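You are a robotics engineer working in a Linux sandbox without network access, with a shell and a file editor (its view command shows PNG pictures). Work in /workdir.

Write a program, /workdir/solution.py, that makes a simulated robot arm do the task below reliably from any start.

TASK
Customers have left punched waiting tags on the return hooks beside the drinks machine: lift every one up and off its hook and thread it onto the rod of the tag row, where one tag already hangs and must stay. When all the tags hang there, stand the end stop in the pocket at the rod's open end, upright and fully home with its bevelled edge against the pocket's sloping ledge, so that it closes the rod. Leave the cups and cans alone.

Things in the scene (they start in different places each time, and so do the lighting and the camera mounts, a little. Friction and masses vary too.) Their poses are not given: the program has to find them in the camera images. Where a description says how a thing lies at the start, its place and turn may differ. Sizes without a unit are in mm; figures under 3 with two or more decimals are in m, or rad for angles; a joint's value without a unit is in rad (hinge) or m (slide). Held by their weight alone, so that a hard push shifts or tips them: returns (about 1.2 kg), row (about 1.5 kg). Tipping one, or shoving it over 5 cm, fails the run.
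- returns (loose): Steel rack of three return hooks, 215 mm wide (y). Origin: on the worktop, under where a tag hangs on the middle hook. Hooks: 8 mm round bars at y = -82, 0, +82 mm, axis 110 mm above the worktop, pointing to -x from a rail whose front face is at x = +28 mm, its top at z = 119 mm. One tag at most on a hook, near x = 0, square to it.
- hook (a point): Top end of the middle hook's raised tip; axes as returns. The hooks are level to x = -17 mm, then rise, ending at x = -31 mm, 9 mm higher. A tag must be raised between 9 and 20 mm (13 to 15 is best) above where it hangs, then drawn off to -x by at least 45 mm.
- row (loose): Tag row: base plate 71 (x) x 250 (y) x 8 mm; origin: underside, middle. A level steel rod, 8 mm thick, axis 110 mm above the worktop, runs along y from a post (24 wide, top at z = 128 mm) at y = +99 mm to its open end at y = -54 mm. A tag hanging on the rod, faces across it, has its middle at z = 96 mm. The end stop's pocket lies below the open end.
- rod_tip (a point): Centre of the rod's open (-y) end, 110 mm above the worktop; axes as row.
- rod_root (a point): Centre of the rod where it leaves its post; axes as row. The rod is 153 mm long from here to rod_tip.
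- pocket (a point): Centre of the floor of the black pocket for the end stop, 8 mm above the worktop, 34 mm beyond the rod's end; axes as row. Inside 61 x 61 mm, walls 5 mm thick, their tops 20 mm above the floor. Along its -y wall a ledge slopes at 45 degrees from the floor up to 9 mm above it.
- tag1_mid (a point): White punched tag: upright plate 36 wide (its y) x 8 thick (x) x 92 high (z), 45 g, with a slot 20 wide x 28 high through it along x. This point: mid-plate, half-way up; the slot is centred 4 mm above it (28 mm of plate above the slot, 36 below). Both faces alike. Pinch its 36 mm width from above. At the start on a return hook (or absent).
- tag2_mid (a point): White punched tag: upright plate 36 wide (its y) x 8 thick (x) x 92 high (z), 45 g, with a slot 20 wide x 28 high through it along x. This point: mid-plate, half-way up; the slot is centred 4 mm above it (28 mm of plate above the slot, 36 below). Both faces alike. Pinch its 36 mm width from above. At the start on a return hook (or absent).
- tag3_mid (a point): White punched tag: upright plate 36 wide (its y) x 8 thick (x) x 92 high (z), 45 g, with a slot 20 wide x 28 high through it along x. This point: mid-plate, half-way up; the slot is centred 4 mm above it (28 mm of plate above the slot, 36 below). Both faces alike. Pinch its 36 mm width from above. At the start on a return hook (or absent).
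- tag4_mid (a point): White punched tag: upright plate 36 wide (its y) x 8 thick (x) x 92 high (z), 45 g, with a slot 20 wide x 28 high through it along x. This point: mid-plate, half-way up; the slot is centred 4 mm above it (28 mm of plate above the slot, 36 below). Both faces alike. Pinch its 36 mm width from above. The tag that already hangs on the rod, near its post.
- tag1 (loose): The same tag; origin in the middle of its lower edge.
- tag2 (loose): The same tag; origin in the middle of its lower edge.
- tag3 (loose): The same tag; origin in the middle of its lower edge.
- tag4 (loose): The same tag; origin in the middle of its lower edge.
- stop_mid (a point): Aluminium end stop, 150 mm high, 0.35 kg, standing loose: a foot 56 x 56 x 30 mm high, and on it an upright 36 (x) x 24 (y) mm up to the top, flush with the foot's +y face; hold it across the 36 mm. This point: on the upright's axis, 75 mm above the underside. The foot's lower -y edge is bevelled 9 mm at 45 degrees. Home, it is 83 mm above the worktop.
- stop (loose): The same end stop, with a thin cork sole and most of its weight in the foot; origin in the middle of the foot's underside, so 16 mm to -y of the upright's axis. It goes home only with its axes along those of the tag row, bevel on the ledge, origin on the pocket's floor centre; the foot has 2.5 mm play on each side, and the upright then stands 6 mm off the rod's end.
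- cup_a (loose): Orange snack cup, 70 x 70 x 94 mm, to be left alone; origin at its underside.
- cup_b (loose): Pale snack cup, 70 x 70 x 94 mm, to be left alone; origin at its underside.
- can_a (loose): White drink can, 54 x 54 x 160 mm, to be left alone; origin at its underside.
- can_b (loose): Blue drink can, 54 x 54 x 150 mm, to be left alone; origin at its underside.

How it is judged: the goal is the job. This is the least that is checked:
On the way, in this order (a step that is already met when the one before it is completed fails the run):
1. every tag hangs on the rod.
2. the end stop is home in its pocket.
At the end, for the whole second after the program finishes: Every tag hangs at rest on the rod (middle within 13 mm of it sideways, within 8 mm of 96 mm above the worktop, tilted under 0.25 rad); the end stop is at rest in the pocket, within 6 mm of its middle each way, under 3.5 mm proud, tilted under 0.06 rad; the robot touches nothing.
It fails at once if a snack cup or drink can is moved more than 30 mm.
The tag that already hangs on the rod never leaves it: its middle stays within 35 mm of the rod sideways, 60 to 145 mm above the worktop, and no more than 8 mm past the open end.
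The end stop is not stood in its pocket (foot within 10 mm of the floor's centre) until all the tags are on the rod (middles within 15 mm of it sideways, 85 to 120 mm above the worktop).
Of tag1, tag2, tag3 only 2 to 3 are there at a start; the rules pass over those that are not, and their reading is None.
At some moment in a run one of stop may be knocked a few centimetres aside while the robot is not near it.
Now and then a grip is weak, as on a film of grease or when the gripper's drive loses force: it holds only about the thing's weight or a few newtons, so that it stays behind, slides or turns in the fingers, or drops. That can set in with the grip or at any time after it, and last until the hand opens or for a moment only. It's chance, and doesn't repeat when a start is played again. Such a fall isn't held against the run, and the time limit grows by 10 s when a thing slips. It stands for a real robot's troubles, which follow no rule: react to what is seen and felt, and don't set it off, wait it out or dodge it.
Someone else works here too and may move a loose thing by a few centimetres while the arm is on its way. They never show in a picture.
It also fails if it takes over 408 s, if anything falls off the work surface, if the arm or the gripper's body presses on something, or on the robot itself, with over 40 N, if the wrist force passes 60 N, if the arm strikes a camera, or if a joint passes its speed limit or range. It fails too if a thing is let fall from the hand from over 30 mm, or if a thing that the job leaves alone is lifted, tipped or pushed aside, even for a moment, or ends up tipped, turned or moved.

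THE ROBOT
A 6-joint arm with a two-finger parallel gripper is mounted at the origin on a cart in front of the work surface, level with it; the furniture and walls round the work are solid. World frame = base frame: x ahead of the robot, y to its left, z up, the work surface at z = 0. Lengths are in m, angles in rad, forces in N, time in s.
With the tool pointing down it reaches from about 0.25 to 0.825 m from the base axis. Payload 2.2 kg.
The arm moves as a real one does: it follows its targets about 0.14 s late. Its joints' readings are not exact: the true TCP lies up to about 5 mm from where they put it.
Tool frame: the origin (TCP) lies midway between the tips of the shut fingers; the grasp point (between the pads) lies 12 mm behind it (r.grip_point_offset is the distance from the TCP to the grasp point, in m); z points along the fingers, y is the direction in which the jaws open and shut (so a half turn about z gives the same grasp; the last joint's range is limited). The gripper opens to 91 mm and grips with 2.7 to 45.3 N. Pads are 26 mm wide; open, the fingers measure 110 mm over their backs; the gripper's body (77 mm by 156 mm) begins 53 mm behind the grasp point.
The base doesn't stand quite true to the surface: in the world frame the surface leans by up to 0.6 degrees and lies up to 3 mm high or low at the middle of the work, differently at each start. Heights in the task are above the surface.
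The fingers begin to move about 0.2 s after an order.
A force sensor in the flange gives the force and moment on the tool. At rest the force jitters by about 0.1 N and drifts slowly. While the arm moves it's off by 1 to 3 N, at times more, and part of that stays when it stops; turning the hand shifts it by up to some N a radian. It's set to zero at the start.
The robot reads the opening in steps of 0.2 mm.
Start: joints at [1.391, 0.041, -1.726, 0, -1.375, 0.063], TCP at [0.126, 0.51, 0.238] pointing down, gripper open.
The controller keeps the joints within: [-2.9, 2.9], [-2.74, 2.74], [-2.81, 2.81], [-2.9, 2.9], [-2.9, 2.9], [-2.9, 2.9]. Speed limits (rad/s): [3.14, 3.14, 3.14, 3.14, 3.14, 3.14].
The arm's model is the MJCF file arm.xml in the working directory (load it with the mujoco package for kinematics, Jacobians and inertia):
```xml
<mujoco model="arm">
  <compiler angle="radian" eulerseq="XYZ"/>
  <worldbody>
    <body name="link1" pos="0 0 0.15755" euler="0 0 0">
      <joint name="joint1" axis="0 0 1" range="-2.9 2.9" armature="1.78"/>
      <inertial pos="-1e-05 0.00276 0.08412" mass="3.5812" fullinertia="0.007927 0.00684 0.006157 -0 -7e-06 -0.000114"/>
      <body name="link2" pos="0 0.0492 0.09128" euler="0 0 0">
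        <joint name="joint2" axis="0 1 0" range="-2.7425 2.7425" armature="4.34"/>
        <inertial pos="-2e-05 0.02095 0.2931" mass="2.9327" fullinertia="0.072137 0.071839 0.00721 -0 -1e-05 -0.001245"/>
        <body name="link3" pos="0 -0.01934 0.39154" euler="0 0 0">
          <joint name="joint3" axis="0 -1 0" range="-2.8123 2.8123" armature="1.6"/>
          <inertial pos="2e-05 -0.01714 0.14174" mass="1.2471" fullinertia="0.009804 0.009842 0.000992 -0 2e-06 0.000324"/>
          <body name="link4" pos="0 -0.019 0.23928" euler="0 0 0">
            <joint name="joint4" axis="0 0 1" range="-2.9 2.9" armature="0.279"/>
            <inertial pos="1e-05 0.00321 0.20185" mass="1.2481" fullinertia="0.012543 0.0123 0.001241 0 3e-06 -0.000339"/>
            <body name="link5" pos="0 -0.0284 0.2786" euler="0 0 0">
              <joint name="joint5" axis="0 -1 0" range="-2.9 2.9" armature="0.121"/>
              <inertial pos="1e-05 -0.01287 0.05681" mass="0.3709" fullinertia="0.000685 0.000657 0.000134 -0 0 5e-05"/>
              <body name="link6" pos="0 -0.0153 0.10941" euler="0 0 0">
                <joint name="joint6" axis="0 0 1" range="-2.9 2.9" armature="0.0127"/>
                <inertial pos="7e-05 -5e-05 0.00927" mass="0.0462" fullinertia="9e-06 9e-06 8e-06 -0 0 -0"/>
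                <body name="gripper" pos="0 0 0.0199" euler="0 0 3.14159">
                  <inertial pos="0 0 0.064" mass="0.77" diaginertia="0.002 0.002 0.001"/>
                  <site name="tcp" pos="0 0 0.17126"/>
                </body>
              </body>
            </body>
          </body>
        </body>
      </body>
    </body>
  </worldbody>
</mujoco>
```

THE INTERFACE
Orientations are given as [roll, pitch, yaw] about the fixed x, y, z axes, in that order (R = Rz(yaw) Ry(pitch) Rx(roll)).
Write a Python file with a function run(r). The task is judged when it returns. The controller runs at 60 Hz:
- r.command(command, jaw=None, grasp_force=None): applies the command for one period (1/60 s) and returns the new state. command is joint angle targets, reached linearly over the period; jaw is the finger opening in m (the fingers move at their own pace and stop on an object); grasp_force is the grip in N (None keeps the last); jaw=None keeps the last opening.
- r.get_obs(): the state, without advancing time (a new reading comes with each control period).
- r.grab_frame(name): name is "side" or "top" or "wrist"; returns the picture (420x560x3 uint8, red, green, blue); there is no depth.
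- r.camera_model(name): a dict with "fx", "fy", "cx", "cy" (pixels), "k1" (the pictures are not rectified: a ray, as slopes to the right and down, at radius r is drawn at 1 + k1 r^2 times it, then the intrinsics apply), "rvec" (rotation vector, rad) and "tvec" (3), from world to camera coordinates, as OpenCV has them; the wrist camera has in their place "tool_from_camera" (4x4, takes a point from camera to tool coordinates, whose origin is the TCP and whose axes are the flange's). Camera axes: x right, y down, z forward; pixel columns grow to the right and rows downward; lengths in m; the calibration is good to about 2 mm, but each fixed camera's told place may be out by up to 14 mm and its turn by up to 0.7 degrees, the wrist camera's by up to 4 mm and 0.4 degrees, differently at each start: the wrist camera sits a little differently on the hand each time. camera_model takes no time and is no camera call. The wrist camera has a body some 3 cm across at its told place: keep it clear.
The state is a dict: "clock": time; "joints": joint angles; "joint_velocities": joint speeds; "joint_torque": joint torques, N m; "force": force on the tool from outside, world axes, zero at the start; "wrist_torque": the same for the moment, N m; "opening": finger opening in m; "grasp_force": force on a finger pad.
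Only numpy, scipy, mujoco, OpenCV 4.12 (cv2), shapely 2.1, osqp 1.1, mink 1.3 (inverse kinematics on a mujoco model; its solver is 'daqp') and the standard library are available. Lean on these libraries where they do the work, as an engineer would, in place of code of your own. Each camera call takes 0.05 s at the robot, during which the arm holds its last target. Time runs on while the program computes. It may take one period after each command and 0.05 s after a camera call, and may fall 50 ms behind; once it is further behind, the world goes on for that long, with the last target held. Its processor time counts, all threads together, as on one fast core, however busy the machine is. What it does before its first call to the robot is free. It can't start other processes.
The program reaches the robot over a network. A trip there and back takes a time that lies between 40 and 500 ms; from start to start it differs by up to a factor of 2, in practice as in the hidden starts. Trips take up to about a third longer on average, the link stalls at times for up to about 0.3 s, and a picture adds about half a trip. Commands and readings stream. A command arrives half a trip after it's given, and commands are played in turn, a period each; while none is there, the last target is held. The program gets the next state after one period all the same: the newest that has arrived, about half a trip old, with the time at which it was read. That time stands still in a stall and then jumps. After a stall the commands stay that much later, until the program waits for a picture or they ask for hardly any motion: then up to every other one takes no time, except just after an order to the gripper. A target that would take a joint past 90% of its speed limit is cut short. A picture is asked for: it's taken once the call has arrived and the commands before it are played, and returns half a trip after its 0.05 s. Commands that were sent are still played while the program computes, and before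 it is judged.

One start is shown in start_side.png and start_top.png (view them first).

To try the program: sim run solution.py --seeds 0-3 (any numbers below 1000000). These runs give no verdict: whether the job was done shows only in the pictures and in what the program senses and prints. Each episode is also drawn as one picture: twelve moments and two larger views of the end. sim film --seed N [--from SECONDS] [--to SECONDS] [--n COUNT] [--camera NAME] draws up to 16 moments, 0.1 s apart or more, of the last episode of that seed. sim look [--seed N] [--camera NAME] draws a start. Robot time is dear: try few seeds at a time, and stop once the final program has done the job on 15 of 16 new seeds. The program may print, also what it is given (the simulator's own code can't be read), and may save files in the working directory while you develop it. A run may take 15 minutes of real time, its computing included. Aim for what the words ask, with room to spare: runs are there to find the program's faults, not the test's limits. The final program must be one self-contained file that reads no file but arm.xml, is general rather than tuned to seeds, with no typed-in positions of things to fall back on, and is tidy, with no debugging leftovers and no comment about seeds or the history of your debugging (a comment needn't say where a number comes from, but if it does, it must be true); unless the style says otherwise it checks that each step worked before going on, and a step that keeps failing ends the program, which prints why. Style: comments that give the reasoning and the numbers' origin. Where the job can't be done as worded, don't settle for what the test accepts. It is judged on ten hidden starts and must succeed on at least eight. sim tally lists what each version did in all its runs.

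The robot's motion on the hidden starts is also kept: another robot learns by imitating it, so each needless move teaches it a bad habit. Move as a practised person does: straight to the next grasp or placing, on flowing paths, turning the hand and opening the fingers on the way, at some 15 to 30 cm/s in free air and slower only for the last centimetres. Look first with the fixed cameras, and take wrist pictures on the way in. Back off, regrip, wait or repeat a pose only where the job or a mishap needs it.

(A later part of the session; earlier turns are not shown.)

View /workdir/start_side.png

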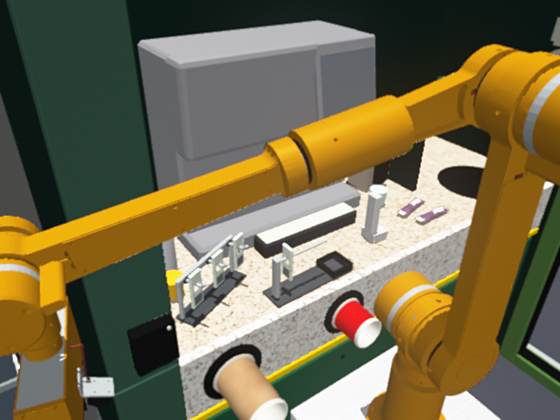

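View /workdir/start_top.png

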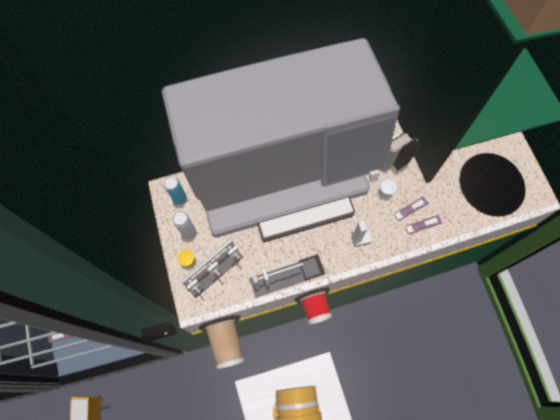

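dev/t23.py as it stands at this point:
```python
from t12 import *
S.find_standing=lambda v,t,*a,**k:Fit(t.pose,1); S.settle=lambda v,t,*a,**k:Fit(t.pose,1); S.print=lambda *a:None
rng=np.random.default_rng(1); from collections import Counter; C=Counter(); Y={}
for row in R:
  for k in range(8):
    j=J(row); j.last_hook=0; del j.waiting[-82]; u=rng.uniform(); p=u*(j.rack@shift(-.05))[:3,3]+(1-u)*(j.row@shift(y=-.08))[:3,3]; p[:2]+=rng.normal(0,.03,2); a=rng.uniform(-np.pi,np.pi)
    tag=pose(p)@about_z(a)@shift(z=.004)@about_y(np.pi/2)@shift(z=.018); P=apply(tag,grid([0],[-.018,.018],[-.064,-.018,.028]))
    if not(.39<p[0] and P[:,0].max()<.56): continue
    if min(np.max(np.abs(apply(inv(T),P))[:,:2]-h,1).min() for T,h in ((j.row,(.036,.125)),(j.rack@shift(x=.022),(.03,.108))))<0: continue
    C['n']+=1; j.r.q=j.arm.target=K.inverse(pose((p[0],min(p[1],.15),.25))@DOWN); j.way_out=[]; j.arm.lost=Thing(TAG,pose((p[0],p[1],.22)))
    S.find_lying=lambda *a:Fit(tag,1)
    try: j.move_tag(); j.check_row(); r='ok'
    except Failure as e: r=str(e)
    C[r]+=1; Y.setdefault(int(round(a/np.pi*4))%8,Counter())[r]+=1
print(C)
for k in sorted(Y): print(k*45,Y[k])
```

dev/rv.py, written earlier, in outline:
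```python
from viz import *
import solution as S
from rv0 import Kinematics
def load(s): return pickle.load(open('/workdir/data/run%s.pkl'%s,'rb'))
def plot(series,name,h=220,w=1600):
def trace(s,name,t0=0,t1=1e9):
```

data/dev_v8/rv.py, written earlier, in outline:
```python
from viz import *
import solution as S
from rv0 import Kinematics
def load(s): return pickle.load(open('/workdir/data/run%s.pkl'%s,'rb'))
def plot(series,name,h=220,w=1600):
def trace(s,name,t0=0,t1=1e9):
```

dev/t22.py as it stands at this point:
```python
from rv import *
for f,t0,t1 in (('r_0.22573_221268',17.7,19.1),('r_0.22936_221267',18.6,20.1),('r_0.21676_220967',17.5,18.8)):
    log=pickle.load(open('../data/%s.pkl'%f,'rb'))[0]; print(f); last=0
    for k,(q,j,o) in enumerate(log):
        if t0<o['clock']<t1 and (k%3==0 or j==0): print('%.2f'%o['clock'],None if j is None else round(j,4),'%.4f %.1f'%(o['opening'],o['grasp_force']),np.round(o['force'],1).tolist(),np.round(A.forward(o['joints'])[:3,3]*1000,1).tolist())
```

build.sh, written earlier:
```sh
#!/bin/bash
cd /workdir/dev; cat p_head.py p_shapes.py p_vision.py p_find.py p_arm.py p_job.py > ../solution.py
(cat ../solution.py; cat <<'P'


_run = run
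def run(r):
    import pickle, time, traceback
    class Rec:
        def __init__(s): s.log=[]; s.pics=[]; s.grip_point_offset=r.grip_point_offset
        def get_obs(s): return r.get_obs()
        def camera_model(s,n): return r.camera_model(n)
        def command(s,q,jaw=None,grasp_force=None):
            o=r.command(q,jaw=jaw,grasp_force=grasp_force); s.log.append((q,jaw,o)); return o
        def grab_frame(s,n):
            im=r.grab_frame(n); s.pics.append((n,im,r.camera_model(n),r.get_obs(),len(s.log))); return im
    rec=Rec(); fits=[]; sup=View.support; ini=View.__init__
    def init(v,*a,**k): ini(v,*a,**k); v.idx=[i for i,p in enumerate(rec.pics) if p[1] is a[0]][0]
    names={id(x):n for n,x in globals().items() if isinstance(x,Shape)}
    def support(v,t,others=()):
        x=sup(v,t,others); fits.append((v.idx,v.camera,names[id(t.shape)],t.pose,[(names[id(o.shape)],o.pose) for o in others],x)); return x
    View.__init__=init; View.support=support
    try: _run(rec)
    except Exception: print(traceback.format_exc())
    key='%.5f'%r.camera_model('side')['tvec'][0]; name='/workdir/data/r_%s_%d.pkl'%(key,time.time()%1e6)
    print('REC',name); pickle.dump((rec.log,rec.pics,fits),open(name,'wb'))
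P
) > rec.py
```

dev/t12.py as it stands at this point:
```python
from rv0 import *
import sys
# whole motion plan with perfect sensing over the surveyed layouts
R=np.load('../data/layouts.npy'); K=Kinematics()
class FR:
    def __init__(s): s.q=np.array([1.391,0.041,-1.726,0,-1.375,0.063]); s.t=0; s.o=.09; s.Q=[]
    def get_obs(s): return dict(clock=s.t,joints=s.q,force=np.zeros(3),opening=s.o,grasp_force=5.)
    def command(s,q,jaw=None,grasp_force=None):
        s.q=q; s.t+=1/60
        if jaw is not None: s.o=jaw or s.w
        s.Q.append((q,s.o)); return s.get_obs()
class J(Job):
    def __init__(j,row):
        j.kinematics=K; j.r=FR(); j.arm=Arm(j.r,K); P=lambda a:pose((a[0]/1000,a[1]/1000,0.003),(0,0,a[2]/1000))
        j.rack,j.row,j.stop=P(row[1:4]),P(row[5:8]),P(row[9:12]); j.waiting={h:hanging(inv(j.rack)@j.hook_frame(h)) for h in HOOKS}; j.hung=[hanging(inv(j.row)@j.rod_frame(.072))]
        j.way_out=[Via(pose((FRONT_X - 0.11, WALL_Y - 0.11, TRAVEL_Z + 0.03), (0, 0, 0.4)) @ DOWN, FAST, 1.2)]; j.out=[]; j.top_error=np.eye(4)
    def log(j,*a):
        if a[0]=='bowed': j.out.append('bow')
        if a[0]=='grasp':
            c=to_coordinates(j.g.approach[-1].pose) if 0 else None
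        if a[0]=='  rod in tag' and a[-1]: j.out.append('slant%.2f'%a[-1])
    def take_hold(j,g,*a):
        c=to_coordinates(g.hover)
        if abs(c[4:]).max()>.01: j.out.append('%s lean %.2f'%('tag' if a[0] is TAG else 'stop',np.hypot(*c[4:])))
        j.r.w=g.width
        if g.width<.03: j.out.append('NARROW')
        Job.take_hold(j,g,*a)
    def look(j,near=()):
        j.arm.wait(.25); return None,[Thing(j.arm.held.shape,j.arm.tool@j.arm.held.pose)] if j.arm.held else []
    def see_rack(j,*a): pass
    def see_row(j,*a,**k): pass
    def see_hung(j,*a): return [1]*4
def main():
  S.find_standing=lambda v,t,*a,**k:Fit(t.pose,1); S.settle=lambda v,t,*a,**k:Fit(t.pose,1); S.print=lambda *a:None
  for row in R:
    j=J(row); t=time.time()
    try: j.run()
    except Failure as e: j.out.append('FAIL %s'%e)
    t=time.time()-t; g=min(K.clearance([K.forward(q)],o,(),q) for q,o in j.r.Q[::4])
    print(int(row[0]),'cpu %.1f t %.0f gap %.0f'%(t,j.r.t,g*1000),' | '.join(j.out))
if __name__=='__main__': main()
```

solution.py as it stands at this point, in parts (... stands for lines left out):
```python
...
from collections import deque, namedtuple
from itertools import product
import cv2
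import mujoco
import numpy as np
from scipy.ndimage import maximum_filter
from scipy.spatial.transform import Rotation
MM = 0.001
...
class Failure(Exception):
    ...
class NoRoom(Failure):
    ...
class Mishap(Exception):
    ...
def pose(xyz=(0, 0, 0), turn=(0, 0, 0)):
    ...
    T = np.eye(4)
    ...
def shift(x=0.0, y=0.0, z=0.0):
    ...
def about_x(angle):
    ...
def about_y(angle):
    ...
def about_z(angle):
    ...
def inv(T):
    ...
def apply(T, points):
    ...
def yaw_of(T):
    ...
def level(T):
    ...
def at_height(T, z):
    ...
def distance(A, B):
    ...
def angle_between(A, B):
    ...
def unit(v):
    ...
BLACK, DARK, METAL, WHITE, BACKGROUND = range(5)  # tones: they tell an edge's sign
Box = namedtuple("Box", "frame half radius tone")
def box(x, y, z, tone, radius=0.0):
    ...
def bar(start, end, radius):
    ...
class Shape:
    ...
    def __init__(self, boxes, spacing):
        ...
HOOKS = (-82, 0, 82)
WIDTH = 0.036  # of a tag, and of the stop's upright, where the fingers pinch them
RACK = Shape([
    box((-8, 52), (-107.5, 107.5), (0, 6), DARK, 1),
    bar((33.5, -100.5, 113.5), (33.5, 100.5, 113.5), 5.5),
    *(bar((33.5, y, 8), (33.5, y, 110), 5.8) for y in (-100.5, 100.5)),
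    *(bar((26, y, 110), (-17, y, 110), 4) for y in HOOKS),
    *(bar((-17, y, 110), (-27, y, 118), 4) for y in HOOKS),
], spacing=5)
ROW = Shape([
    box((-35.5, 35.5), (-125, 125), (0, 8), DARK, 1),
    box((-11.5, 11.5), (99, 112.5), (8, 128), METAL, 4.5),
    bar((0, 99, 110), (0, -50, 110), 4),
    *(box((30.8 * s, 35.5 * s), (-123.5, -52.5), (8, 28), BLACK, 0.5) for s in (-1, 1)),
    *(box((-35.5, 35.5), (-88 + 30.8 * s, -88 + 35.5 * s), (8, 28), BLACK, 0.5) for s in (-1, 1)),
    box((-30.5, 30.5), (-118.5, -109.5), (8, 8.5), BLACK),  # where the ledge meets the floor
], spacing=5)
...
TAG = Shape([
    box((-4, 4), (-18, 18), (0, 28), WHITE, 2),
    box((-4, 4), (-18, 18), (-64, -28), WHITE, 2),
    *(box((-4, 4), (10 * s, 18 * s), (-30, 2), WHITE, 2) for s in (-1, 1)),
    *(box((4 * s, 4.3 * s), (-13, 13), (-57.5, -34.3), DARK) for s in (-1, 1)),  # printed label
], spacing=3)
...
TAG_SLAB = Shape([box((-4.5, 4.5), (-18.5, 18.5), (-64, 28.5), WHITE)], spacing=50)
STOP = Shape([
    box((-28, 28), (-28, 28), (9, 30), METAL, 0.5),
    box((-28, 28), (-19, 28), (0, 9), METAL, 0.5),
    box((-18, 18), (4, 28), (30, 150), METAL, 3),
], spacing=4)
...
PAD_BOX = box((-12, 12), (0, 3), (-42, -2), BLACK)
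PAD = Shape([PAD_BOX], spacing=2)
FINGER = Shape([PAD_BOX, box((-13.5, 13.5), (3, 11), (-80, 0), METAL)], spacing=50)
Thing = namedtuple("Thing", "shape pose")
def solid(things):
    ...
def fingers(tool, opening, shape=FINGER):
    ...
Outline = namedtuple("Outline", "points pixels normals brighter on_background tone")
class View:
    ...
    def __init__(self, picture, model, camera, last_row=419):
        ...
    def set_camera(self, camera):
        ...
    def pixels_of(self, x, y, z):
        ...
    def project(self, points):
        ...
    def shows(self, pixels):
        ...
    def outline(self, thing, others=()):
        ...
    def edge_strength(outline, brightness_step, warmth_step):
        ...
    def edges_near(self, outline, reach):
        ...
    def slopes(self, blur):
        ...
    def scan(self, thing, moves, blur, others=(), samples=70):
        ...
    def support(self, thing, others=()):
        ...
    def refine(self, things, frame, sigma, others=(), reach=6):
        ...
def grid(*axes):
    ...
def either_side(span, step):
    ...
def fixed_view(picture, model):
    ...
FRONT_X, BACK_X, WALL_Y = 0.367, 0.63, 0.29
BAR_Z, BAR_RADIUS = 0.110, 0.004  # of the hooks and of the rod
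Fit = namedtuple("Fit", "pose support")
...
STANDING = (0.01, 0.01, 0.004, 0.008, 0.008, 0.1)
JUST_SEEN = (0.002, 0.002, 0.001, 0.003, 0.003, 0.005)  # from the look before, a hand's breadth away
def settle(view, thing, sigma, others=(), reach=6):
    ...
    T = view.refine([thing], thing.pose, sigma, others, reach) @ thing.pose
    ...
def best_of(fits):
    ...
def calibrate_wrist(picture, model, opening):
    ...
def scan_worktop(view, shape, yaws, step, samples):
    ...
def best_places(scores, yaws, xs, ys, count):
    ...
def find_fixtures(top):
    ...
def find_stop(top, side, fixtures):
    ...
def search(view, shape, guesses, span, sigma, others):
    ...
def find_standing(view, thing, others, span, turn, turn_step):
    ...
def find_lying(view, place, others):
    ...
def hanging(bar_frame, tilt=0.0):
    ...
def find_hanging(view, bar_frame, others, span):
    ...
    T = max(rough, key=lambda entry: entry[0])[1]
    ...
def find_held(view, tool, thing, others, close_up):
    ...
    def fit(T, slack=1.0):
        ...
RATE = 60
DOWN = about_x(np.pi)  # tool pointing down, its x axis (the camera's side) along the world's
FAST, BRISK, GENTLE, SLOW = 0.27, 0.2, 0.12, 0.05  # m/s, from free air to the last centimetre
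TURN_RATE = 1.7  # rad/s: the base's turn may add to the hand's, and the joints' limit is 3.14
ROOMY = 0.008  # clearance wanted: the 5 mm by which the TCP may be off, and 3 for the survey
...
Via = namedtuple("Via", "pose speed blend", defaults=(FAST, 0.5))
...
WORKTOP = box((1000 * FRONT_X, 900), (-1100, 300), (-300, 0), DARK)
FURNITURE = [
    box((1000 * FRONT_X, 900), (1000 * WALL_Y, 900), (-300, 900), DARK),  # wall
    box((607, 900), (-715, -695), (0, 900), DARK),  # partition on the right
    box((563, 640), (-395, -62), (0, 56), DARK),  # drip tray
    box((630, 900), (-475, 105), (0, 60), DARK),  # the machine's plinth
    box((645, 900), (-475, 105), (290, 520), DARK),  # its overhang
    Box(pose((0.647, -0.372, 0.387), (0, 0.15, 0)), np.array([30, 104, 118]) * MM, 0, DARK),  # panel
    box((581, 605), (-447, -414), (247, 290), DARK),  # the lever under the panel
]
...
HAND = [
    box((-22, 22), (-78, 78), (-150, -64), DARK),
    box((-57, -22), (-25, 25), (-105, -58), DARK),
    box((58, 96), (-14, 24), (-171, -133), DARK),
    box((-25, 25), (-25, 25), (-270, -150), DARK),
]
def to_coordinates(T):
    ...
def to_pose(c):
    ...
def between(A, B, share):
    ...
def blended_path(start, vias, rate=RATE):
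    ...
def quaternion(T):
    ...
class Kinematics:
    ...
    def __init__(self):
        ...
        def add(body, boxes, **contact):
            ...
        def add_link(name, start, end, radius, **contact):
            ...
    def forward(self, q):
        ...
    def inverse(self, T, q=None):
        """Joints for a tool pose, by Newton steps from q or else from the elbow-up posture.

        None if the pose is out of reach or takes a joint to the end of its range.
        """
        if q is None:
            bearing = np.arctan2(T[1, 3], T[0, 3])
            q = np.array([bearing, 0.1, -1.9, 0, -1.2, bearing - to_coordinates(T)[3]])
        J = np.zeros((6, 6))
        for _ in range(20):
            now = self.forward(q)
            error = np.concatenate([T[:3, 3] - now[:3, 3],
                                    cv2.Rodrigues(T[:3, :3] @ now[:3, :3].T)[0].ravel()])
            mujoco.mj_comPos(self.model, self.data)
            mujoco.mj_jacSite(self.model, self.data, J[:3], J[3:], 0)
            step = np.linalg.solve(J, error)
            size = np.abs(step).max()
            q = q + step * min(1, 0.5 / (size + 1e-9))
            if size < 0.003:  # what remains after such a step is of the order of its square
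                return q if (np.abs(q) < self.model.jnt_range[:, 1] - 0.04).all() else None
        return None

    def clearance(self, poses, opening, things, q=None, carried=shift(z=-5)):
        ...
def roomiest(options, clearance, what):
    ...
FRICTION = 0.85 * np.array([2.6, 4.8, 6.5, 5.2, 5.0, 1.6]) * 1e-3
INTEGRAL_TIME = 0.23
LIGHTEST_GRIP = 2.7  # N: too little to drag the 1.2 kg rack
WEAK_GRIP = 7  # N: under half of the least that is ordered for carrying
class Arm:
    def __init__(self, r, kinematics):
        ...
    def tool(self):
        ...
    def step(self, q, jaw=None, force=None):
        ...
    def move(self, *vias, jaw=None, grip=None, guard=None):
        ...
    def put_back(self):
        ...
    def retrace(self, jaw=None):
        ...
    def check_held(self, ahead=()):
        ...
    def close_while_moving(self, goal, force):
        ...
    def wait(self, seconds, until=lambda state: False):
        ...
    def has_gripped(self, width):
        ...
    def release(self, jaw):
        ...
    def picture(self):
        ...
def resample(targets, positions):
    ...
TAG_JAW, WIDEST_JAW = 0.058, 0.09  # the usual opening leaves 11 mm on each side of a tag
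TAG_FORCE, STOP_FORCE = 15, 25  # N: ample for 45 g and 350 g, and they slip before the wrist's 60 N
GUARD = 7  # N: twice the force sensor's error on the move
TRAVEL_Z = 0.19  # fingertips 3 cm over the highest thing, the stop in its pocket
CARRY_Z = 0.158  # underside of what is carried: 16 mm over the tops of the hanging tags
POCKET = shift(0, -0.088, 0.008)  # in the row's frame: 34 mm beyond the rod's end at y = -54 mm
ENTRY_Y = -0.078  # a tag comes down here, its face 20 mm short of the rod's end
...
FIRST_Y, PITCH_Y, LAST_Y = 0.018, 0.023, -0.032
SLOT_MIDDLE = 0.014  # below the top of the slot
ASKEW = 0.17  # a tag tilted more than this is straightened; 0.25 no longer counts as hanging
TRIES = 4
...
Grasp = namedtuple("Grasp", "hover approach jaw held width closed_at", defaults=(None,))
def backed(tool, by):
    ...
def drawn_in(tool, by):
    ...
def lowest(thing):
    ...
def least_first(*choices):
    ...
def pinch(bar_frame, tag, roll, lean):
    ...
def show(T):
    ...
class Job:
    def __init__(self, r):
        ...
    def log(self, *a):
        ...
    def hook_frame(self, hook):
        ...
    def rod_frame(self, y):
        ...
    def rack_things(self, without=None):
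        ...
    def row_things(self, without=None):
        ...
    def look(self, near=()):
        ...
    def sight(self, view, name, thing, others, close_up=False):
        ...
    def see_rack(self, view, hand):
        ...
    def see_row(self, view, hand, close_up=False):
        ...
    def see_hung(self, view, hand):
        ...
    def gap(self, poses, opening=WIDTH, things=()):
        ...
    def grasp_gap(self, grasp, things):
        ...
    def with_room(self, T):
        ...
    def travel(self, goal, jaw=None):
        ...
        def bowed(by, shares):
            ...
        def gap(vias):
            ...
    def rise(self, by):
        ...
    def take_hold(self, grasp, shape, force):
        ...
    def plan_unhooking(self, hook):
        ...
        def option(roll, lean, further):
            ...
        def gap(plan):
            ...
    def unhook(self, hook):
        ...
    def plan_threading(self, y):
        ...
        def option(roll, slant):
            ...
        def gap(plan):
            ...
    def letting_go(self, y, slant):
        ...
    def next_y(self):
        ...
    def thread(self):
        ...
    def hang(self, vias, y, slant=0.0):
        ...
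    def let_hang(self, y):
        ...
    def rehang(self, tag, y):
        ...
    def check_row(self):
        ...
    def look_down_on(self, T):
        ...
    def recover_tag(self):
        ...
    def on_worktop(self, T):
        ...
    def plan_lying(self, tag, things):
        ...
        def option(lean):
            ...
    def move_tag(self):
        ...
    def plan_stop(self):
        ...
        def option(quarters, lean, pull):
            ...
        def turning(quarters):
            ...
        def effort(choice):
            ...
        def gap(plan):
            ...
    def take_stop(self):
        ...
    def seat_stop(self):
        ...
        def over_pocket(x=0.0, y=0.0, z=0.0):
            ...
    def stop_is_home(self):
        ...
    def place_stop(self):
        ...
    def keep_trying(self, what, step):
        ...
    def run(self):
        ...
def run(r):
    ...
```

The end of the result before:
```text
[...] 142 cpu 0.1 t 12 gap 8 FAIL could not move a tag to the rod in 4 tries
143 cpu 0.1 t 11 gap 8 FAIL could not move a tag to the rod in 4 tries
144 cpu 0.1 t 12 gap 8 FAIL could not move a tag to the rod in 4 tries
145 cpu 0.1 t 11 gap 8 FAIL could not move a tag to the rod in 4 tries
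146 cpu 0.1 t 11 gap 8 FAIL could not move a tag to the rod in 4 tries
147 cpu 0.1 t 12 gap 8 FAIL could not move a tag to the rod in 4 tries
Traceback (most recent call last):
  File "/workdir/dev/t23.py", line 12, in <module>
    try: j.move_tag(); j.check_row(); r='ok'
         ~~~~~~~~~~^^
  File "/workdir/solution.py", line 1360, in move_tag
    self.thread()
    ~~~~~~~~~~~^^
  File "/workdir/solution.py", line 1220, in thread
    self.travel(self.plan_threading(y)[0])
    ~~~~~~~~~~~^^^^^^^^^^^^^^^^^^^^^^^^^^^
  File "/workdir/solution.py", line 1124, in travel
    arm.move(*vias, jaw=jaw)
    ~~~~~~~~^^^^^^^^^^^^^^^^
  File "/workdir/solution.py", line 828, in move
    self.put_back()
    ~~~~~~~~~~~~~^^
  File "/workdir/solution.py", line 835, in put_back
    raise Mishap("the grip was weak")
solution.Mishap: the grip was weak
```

```bash
cd /workdir/dev; sed -i 's/grasp_force=5\.)/grasp_force=15.)/' t12.py; python3 t23.py; python3 t12.py | grep -E "FAIL|gap [^8]|tag lean 0.[4-9]"; wc -l ../solution.py
```

```text
Counter({'n': 80, 'no room to pick up the dropped tag': 49, 'ok': 31})
0 Counter({'no room to pick up the dropped tag': 8, 'ok': 1})
45 Counter({'no room to pick up the dropped tag': 7, 'ok': 3})
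90 Counter({'no room to pick up the dropped tag': 6, 'ok': 2})
135 Counter({'ok': 5, 'no room to pick up the dropped tag': 1})
180 Counter({'ok': 9, 'no room to pick up the dropped tag': 1})
225 Counter({'ok': 9, 'no room to pick up the dropped tag': 2})
270 Counter({'no room to pick up the dropped tag': 11, 'ok': 2})
315 Counter({'no room to pick up the dropped tag': 13})
102 cpu 0.4 t 37 gap 8 tag lean 0.50
120 cpu 0.3 t 35 gap 8 tag lean 0.43 | slant-0.10
139 cpu 0.3 t 36 gap 8 tag lean 0.40
146 cpu 0.4 t 35 gap 8 tag lean 0.43 | slant-0.10 | stop lean 0.40
1494 ../solution.py
```

```bash
cd /workdir/dev; python3 - <<'E'
s=open('t23.py').read()
s=s.replace("    C[r]+=1;","""    if r!='ok':
        things=[*j.rack_things(),*j.row_things(),Thing(STOP,j.stop)]; best=-1
        for lean in (0,.2,-.2,.4,-.4,.7,-.7):
            for z in (.018,-.018,-.05):
                for fl in (0,np.pi):
                    tool=tag@shift(.0025-.013*abs(np.sin(lean)),0,z)@about_y(lean-np.pi/2)@about_z(fl)@DOWN
                    best=max(best,j.gap([tool,shift(z=.03)@tool,shift(z=.1)@tool],.05,things))
        r='turnable' if best>.002 else 'no'
    C[r]+=1;""").replace("range(8):\n    j=","range(20):\n    j=")
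open('t24.py','w').write(s)
E
python3 t24.py
```

```text
Counter({'n': 181, 'ok': 87, 'turnable': 73, 'no': 21})
0 Counter({'turnable': 16, 'ok': 1, 'no': 1})
45 Counter({'turnable': 16, 'ok': 6, 'no': 2})
90 Counter({'ok': 11, 'no': 8, 'turnable': 6})
135 Counter({'ok': 28, 'turnable': 2})
180 Counter({'ok': 21, 'turnable': 2, 'no': 1})
225 Counter({'ok': 14, 'turnable': 7, 'no': 3})
270 Counter({'turnable': 10, 'no': 6, 'ok': 4})
315 Counter({'turnable': 14, 'ok': 2})
```

```bash
cd /workdir/dev; cat > inject.py <<'E'

# development only: mishaps made on purpose
def _inject(mode):
    thread=Job.thread; done=[]
    def th(j):
        if done: return thread(j)
        done.append(1); arm=j.arm; grip=inv(arm.held.pose)
        if mode[0]=='lay':   # topple it on the worktop; mode[1] = yaw of its top end
            best=None; things=[*j.rack_things(),*j.row_things(),Thing(STOP,j.stop)]
            for x in np.arange(.42,.53,.02):
                for y in np.arange(-.35,.2,.02):
                    P=apply(pose((x,y,0),(0,0,mode[1])),grid([-.046,0,.046],[0],[0]))
                    g=min(np.max(np.abs(apply(inv(T),P))[:,:2]-h,1).min() for T,h in ((j.row,(.036,.125)),(j.rack@shift(x=.01),(.045,.108)),(j.stop,(.04,.04))))
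                    g=min(g,.555-P[:,0].max(),P[:,0].min()-.365)
                    if best is None or g>best[0]: best=(g,x,y)
            yaw=(mode[1]+np.pi/2)%np.pi-np.pi/2; s=np.sign(np.cos(yaw-mode[1]))
            T=pose((best[1],best[2],j.rack[2,3]+.003),(0,0,yaw))@shift(-.04*s)@about_y(.25*s)@shift(z=.064); print('LAY',best)
            j.travel(shift(z=.16)@T@grip); arm.move(Via(shift(z=.03)@T@grip),Via(T@grip,SLOW)); arm.release(.06); arm.wait(.7); arm.lost=Thing(TAG,shift(z=.16)@T); j.way_out=[]; raise Mishap('laid')
        if mode[0]=='drop':
            over=j.plan_threading(0)[0]; j.travel(between(j.way_out[-1].pose,over,mode[1])); arm.step(arm.target,.045); arm.wait(.4); arm.step(arm.target,0.); arm.wait(1); return thread(j)
        if mode[0]=='rod':
            j.travel(j.plan_threading(0)[0]); j.see_row(*j.look()); arm.move(*j.plan_threading(mode[1])[1],Via(shift(.003)@j.rod_frame(mode[1])@shift(z=.012)@grip,SLOW)); arm.step(arm.target,.045); arm.wait(.5); arm.lost=Thing(TAG,arm.tool@arm.held.pose); arm.held=None; raise Mishap('fell on rod')
    Job.thread=th
E
cat > inj.sh <<'E'
#!/bin/bash
# usage: inj.sh seed "mode tuple"
cd /workdir; (cat dev/rec.py dev/inject.py; echo "_inject($2)") > dev/inj_$1.py; sim run dev/inj_$1.py --seeds $1 > data/last_$1.txt; cat data/last_$1.txt >> data/all.txt
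awk '/^seed [0-9]+:/{s=$2; sub(":","",s)} /REC/{system("ln -sf " $2 " /workdir/data/run" s ".pkl")}' data/last_$1.txt; grep -v REC data/last_$1.txt | cut -c1-170
E
chmod +x inj.sh; ./build.sh; ./inj.sh 113 "('lay',2.8)"; ./inj.sh 124 "('rod',-.04)";  ./inj.sh 114 "('drop',.5)"
```

```text
seed 113: ran (7.8 s, 0.55 s of it while the program computed)
  peaks (forces smoothed over 0.04 s; joint_speed as a share of its limit): {'wrist_N': 1.26, 'joint_speed': 0.26}
  printed:
    4.8 rack searched [467.2 -12.3   6.8  -0.5  -6.7  48.8] 0.75 0.13
    4.8   hook -82 [ 3.7  0.1 -0.5 -4.4 -0.7  3.5] 0.84
    4.8   hook 0 [-3.4 -0.  -0.2  6.4  3.2 16.6] 0.77
    4.8 grasp [474.3 -93.9 112.9  -0.5  -6.7  48.8] 0.058
    LAY (np.float64(0.051657772329241736), np.float64(0.46), np.float64(0.17000000000000048))
    Stopped: no room to travel
seed 113 drawn, picture: /workdir/pics/film_33_113.png
1 run
seed 124: ran (48.01 s, 0.82 s of it while the program computed)
  peaks (forces smoothed over 0.04 s; joint_speed as a share of its limit): {'wrist_N': 5.22, 'joint_speed': 0.69}
  printed:
    5.5 rack searched [ 500.9 -149.9    3.4    0.5   -0.3  105.5] 0.7 0.12
    5.5   hook -82 [ 3.  -0.2 -0.3 -2.   3.  -5.2] 0.82
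    5.5   hook 0 [-2.  -0.1 -0.3  1.7  2.8 17.8] 0.86
    5.5 grasp [ 512.5 -231.3  109.4    0.5   -0.3  105.5] 0.058
    10.2   held [ -2.    0.   -1.8  -0.  -10.1   0.8] 0.8 15.0 0.0358 [-0.1  0.3  0. ]
    10.2 row [428.9 127.7   2.4   2.7   0.8  40.8] 0.93
    While trying to move a tag to the rod: fell on rod
    13.4 row [429.6 127.    2.5   7.    1.5  38.8] 0.81
    13.4 on rod? [-40.4  -2.    4.3  68.8  -9.3  11.6] 0.8511156362114021
    While trying to move a tag to the rod: the grip was weak
    18.4 row [429.8 127.4   2.5   9.8   1.1  39.2] 0.81
    18.4 on rod? [-39.8  -0.8   4.4  35.9  -8.1   4.9] 0.8137905247406516
    25.2 rack [ 501.  -149.3    3.1    1.9    2.2  102.3] 0.84
    25.2   hook -82 [ 14.   -6.7  -1.6 273.5  -1.2   9. ] 0.16
    25.2   hook 0 [-2.3  0.1 -0.2 -0.4  4.3 -1.5] 0.84
    25.2   hook 82 [  12.2    6.3   -1.4 -274.2  -19.5  -49. ] 0.18
    25.2 grasp [ 499.  -149.7  109.1    1.9    2.2  102.3] 0.058
    29.6   held [ -1.6  -0.1  -1.7  -0.4 -15.9   3. ] 0.85 15.0 0.0358 [0.2 0.6 0. ]
    29.6 row [429.1 128.7   2.8   8.5   0.3  41.5] 0.93
    29.6   hung 0 [73.5  0.   0.  -0.2  0.4 -0.3] 0.65
    29.6   hung 1 [ 17.9   0.2   0.1 -11.2  -9.    9.2] 0.6
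    31.9   held [-0.  0.  0. -0. -0. -0.] 0.87 15.0 0.0358 [-0.5  0.8 -0.4]
    31.9 row [429.7 127.9   3.    9.7   1.2  39.8] 0.71
    31.9   rod in tag [-1.  -0.5 -5.5  1.1 -0.1 -0.7] slant 0
    31.9   error 0.6731578399410896 1.3402850869338483
    33.6 row [429.8 128.5   4.2   9.9   1.6  39.8] 0.84
    33.6   hung 0 [71.8 -0.  -0.1  0.1 16.9  4.9] 0.88
    33.6   hung 1 [ 17.5   0.1   0.3 -13.9  -4.9  -2.3] 0.84
    33.6   hung 2 [ -2.8   0.5   0.1 -36.7   1.4   1.6] 0.83
    36.4 stop [ 460.  -317.3    3.4   -0.     0.  2737.6] [ 461.1 -317.     0.6    2.8   -4.8 2763.8] 0.96
    36.4 grasp [ 455.3 -332.2  105.5    4.1   -1.1 1193. ]
    41.4   held [  0.1  -0.1   1.4 -10.3  -0.8   6.7] 0.9 25.0 0.036 [-3.8 -0.8 -3.4]
    41.4 row [428.7 126.1   5.3   9.    3.8  37.2] 0.8
    43.1   held [ 0.1 -0.2  0.2 -1.1 -0.2  0.3] 0.92 25.0 0.036 [-3.7  0.1 -3.3]
    43.1 row [428.9 127.5   5.    9.2   3.9  38.3] 0.85
    43.1   stop in pocket [-0.2 -2.7 28.6 -1.5 -0.3 -0.9]
    44.7   held [ 0.  -0.   0.2 -0.2 -0.1  0.1] 0.94 25.0 0.036 [-3.4 -0.7 -3.3]
    44.7 row [428.8 127.7   4.3   9.5   4.   38.8] 0.89
    44.7   stop in pocket [ 0.1 -0.2  1.9 -0.6 -0.2 -0.7]
    46.5 row searched [428.9 126.2   4.3   9.6   4.4  40.6] 0.66 0.66
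    46.5   stop at rest [ -0.    0.6   0.8 -19.9   1.4  -6.4] 0.88
    Done: 3 tags hang on the rod and the end stop is home.
seed 124 drawn, picture: /workdir/pics/film_34_124.png
1 run
seed 114: ran (18.54 s, 1.73 s of it while the program computed)
  peaks (forces smoothed over 0.04 s; joint_speed as a share of its limit): {'wrist_N': 1.58, 'joint_speed': 0.28}
  printed:
    5.8 rack searched [ 474.3 -254.2    2.4   -9.2  -11.2  -86.3] 0.82 0.29
    5.8   hook -82 [-4.5  0.2 -0.2  0.1  3.7  1.2] 0.78
    5.8   hook 0 [-3.6  0.2 -0.2  8.6  5.  11. ] 0.79
    5.8 grasp [ 461.6 -334.3  109.    -9.2  -11.2  -86.3] 0.058
    While trying to move a tag to the rod: the fingers lost what they held
    12.6 lying? [ 323.6 -186.     6.4 -479.3 1517.1  479.3] 0.3913567244663009
    While trying to move a tag to the rod: the dropped tag is not in sight
    14.7 lying? [  349.3  -134.2     6.4  1207.9  1210.1 -1207.9] 0.4407351494617822
    While trying to move a tag to the rod: the dropped tag is not in sight
    16.8 lying? [  476.6     9.8     6.4 -1184.4  1224.9  1184.4] 0.4294189647146054
    While trying to move a tag to the rod: the dropped tag is not in sight
    Stopped: could not move a tag to the rod in 4 tries
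seed 114 drawn, picture: /workdir/pics/film_35_114.png
1 run
```

```bash
cd /workdir/dev; cat > t22.py <<'E'
from rv import *
log=load(124)[0]
for k,(q,j,o) in enumerate(log):
    if 14.3<o['clock']<17.3 and (k%3==0 or j==0): print('%.2f'%o['clock'],None if j is None else round(j,4),'%.4f %.1f'%(o['opening'],o['grasp_force']),np.round(o['force'],1).tolist(),np.round(A.forward(o['joints'])[:3,3]*1000,1).tolist())
sheet(114,'../pics/a.png',None,1.3,2)
E
python3 t22.py
```

View /workdir/pics/a.png

```text
14.32 None 0.0581 0.0 [-1.0, 0.1, -0.3] [431.1, 85.3, 196.3]
14.35 None 0.0581 0.0 [-1.1, 0.2, -0.0] [431.3, 85.4, 196.0]
14.40 None 0.0581 0.0 [-0.7, 0.4, 0.3] [431.6, 85.4, 195.5]
14.45 None 0.0581 0.0 [-0.1, 0.6, 0.4] [431.9, 85.5, 194.0]
14.51 None 0.0581 0.0 [0.4, 0.7, 1.6] [432.3, 85.6, 190.3]
14.56 None 0.0581 0.0 [0.4, 1.6, 2.2] [432.4, 85.6, 184.8]
14.60 None 0.0581 0.0 [0.1, 1.0, 1.9] [432.3, 85.6, 179.0]
14.65 None 0.0581 0.0 [0.0, 0.7, 1.1] [432.0, 85.5, 170.9]
14.70 None 0.0581 0.0 [-0.7, 1.4, 0.4] [431.6, 85.4, 162.8]
14.73 None 0.0581 0.0 [-0.1, 1.5, 0.1] [431.4, 85.3, 157.6]
14.76 None 0.0581 0.0 [-0.2, 0.8, 0.0] [431.3, 85.3, 153.9]
14.87 None 0.0581 0.0 [-0.2, 0.8, 0.2] [431.1, 85.2, 139.9]
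14.91 None 0.0581 0.0 [-0.0, 1.1, 0.4] [431.2, 85.2, 135.4]
14.94 0.0575 0.0581 0.0 [-0.8, 1.0, 0.6] [431.4, 85.3, 131.9]
14.99 0.0559 0.0581 0.0 [-0.6, 0.6, 0.7] [431.6, 85.3, 126.5]
15.06 0.0542 0.0581 0.0 [-0.9, 0.8, 0.2] [431.7, 85.3, 118.9]
15.07 0.0526 0.0581 0.0 [-0.4, 0.1, -0.6] [431.6, 85.3, 117.1]
15.12 0.051 0.0581 0.0 [-0.1, 0.6, -0.2] [431.3, 85.2, 112.0]
15.20 0.0494 0.0581 0.0 [-0.5, 1.0, -0.9] [430.8, 85.2, 107.1]
15.25 0.0478 0.0581 0.0 [-0.3, 1.0, -0.1] [430.7, 85.3, 106.6]
15.31 0.0462 0.0581 0.0 [0.1, 1.0, 0.0] [430.7, 85.3, 106.6]
15.37 0.0446 0.0576 0.0 [-0.3, 0.9, 0.1] [430.7, 85.4, 106.6]
15.40 0.043 0.0571 0.0 [-0.4, 0.9, 0.1] [430.7, 85.5, 106.6]
15.45 0.0414 0.0557 0.0 [-0.1, 1.0, 0.4] [430.7, 85.6, 106.6]
15.52 0.0398 0.0535 0.0 [-0.6, 0.9, 0.4] [430.6, 85.7, 106.6]
15.54 0.0381 0.0528 0.0 [-0.2, 0.6, 0.3] [430.6, 85.8, 106.6]
15.59 0.0365 0.0511 0.0 [-0.3, 0.8, 0.3] [430.6, 85.8, 106.6]
15.64 None 0.0497 0.0 [-0.3, 0.6, 0.3] [430.6, 85.9, 106.6]
15.69 None 0.0482 0.0 [-0.6, 0.7, 0.4] [430.6, 85.9, 106.6]
15.76 None 0.0461 0.0 [-0.4, 0.5, 0.5] [430.6, 85.9, 106.7]
15.79 0.0 0.0451 0.1 [-0.2, 0.8, 0.8] [430.7, 85.9, 106.8]
15.81 None 0.0444 0.1 [-0.2, 0.7, 0.5] [430.7, 85.9, 106.9]
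15.85 None 0.0432 0.0 [-0.1, 0.7, 0.8] [430.8, 86.0, 107.1]
15.90 None 0.0415 0.0 [-0.3, 0.5, 0.5] [430.8, 86.0, 107.4]
15.97 None 0.0394 0.0 [-0.6, 0.3, 0.3] [430.9, 86.0, 107.5]
16.02 None 0.0379 0.1 [-0.5, 0.6, 0.2] [430.9, 86.0, 107.6]
16.07 None 0.0367 0.1 [-0.6, 0.3, 0.4] [430.9, 86.0, 107.6]
16.11 None 0.0362 0.1 [-0.4, 0.6, 0.3] [430.9, 86.0, 107.6]
16.17 None 0.0360 1.9 [-0.4, 0.7, 0.3] [430.9, 86.0, 107.6]
16.21 None 0.0358 15.0 [-0.6, 0.5, 0.1] [430.9, 86.0, 107.6]
16.26 None 0.0358 15.0 [-0.6, 0.6, -0.0] [431.2, 86.1, 107.9]
16.31 None 0.0358 15.0 [-0.0, 1.0, -0.2] [431.5, 86.1, 108.1]
16.36 None 0.0358 15.0 [-0.1, 0.8, -0.2] [431.6, 86.2, 108.3]
16.41 None 0.0358 15.0 [-0.3, 1.2, -0.1] [431.7, 86.2, 108.3]
16.46 None 0.0358 15.0 [-0.5, 0.8, -0.2] [431.7, 86.2, 108.3]
16.51 None 0.0358 15.0 [-0.1, 0.8, -0.1] [431.7, 86.2, 108.3]
16.54 None 0.0358 15.0 [-0.3, 0.6, -0.1] [431.7, 86.2, 108.3]
16.58 None 0.0358 15.0 [-0.3, 0.8, -0.1] [431.7, 86.2, 108.3]
16.64 None 0.0358 15.0 [-0.2, 0.6, 0.0] [431.7, 86.2, 108.3]
16.71 None 0.0358 15.0 [-0.2, 0.9, -0.5] [431.9, 86.3, 108.3]
16.74 None 0.0358 15.0 [-0.1, 1.0, 0.0] [432.1, 86.3, 108.3]
16.78 None 0.0358 15.0 [-0.4, 0.7, -0.1] [432.1, 86.3, 108.3]
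16.84 None 0.0358 15.0 [-0.4, 0.9, -0.3] [432.1, 86.3, 108.3]
16.91 None 0.0377 0.0 [-0.4, 0.6, 0.6] [432.1, 86.3, 108.4]
16.96 None 0.0420 0.0 [-0.4, 0.7, 0.3] [432.1, 86.3, 108.4]
17.02 None 0.0480 0.0 [-0.4, 0.6, 0.3] [432.1, 86.3, 108.4]
17.07 None 0.0528 0.0 [-0.2, 0.5, 0.3] [432.1, 86.3, 108.4]
17.12 None 0.0550 0.0 [-0.4, 0.7, 0.5] [432.1, 86.3, 108.4]
17.17 None 0.0557 0.0 [-0.4, 0.9, 0.4] [432.1, 86.3, 108.4]
17.21 None 0.0559 0.0 [-0.3, 0.8, 0.4] [432.1, 86.3, 108.4]
17.26 0.058 0.0559 0.0 [-0.1, 0.8, 0.4] [431.9, 86.3, 108.4]
```

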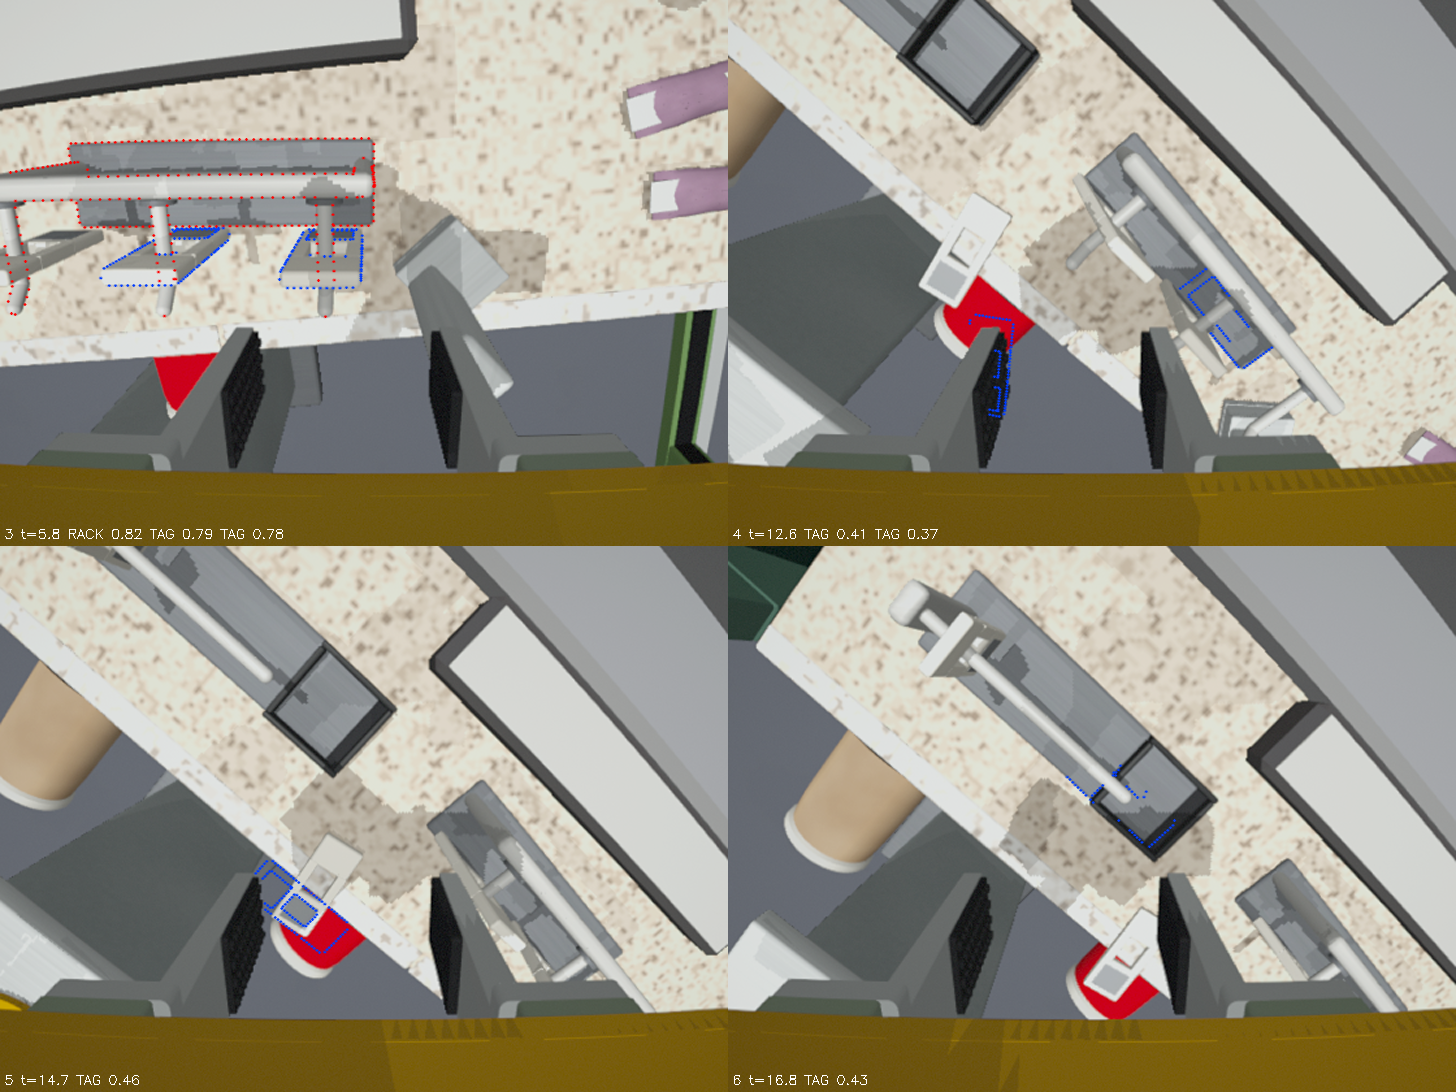

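```bash
cd /workdir/dev; cat > t25.py <<'E'
from rv import *
log,pics,fits=load(114)
for idx in (4,5,6):
    f=[f for f in fits if f[0]==idx][0]; p=pics[idx]; others=[Thing(getattr(S,a),b) for a,b in f[4]]
    for blur,step,n,ny in ((3,.004,70,30),(2,.004,50,30),(1.5,.003,40,36),(2,.004,70,36)):
        v=View(p[1],p[2],f[1],350); place=shift(.43,-.1,.0024); t=time.time(); R=[]
        moves=grid(either_side(.16,step),either_side(.16,step),[0])
        for a in np.arange(ny)*2*np.pi/ny:
            T=place@about_z(a)@shift(z=.004)@about_y(np.pi/2); sc=v.scan(Thing(TAG,T),moves,blur,(),n); R.append((sc.max(),pose(moves[sc.argmax()])@T,a))
        R.sort(key=lambda e:-e[0]); t=time.time()-t
        print(idx,blur,'%.2f'%t,[(round(float(s),2),np.round(T[:2,3],3).tolist(),round(float(a),1),round(float(settle(v,Thing(TAG,T),(0.0005, 0.01, 0.01, 0.15, 0.002, 0.002),others).support),2)) for s,T,a in R[:4]])
E
python3 t25.py
```

```text
4 3 0.33 [(0.63, [0.338, -0.192], 0.4, 0.35), (0.63, [0.486, -0.236], 1.5, 0.16), (0.62, [0.49, -0.216], 4.6, 0.32), (0.61, [0.322, -0.192], 0.6, 0.38)]
4 2 0.24 [(0.63, [0.394, -0.112], 0.2, 0.61), (0.57, [0.354, -0.168], 4.8, 0.43), (0.54, [0.486, -0.236], 1.5, 0.16), (0.53, [0.342, -0.176], 0.6, 0.4)]
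4 1.5 0.34 [(0.68, [0.394, -0.112], 0.2, 0.61), (0.55, [0.355, -0.166], 4.9, 0.38), (0.53, [0.358, -0.118], 3.3, 0.48), (0.52, [0.349, -0.166], 4.7, 0.44)]
4 2 0.40 [(0.63, [0.394, -0.112], 0.2, 0.61), (0.56, [0.354, -0.2], 4.7, 0.38), (0.55, [0.342, -0.184], 0.5, 0.38), (0.55, [0.486, -0.22], 4.5, 0.17)]
5 3 0.33 [(0.69, [0.342, -0.088], 0.2, 0.36), (0.65, [0.302, -0.096], 3.4, 0.4), (0.63, [0.31, -0.136], 3.6, 0.48), (0.61, [0.49, -0.208], 4.6, 0.26)]
5 2 0.20 [(0.67, [0.394, -0.112], 0.2, 0.71), (0.61, [0.306, -0.128], 3.4, 0.57), (0.59, [0.31, -0.136], 3.6, 0.48), (0.57, [0.354, -0.164], 4.8, 0.51)]
5 1.5 0.34 [(0.7, [0.394, -0.112], 0.2, 0.71), (0.64, [0.307, -0.133], 3.5, 0.5), (0.58, [0.394, -0.118], 0.0, 0.71), (0.56, [0.358, -0.118], 3.3, 0.53)]
5 2 0.37 [(0.71, [0.394, -0.112], 0.2, 0.71), (0.63, [0.306, -0.136], 3.5, 0.49), (0.59, [0.306, -0.128], 3.3, 0.56), (0.58, [0.342, -0.084], 0.3, 0.38)]
6 3 0.29 [(0.64, [0.494, -0.196], 1.5, 0.39), (0.62, [0.434, -0.144], 4.4, 0.28), (0.61, [0.354, -0.128], 2.3, 0.18), (0.61, [0.49, -0.228], 4.6, 0.24)]
6 2 0.20 [(0.56, [0.362, -0.124], 2.7, 0.35), (0.55, [0.494, -0.172], 1.5, 0.31), (0.54, [0.394, -0.108], 0.2, 0.57), (0.54, [0.35, -0.124], 2.3, 0.24)]
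6 1.5 0.34 [(0.55, [0.394, -0.112], 0.2, 0.57), (0.55, [0.352, -0.073], 1.6, 0.39), (0.54, [0.391, -0.103], 0.3, 0.41), (0.53, [0.517, -0.049], 0.0, 0.2)]
6 2 0.38 [(0.55, [0.394, -0.112], 0.2, 0.57), (0.54, [0.39, -0.104], 0.3, 0.41), (0.53, [0.362, -0.12], 2.6, 0.36), (0.53, [0.378, -0.152], 5.4, 0.22)]
```

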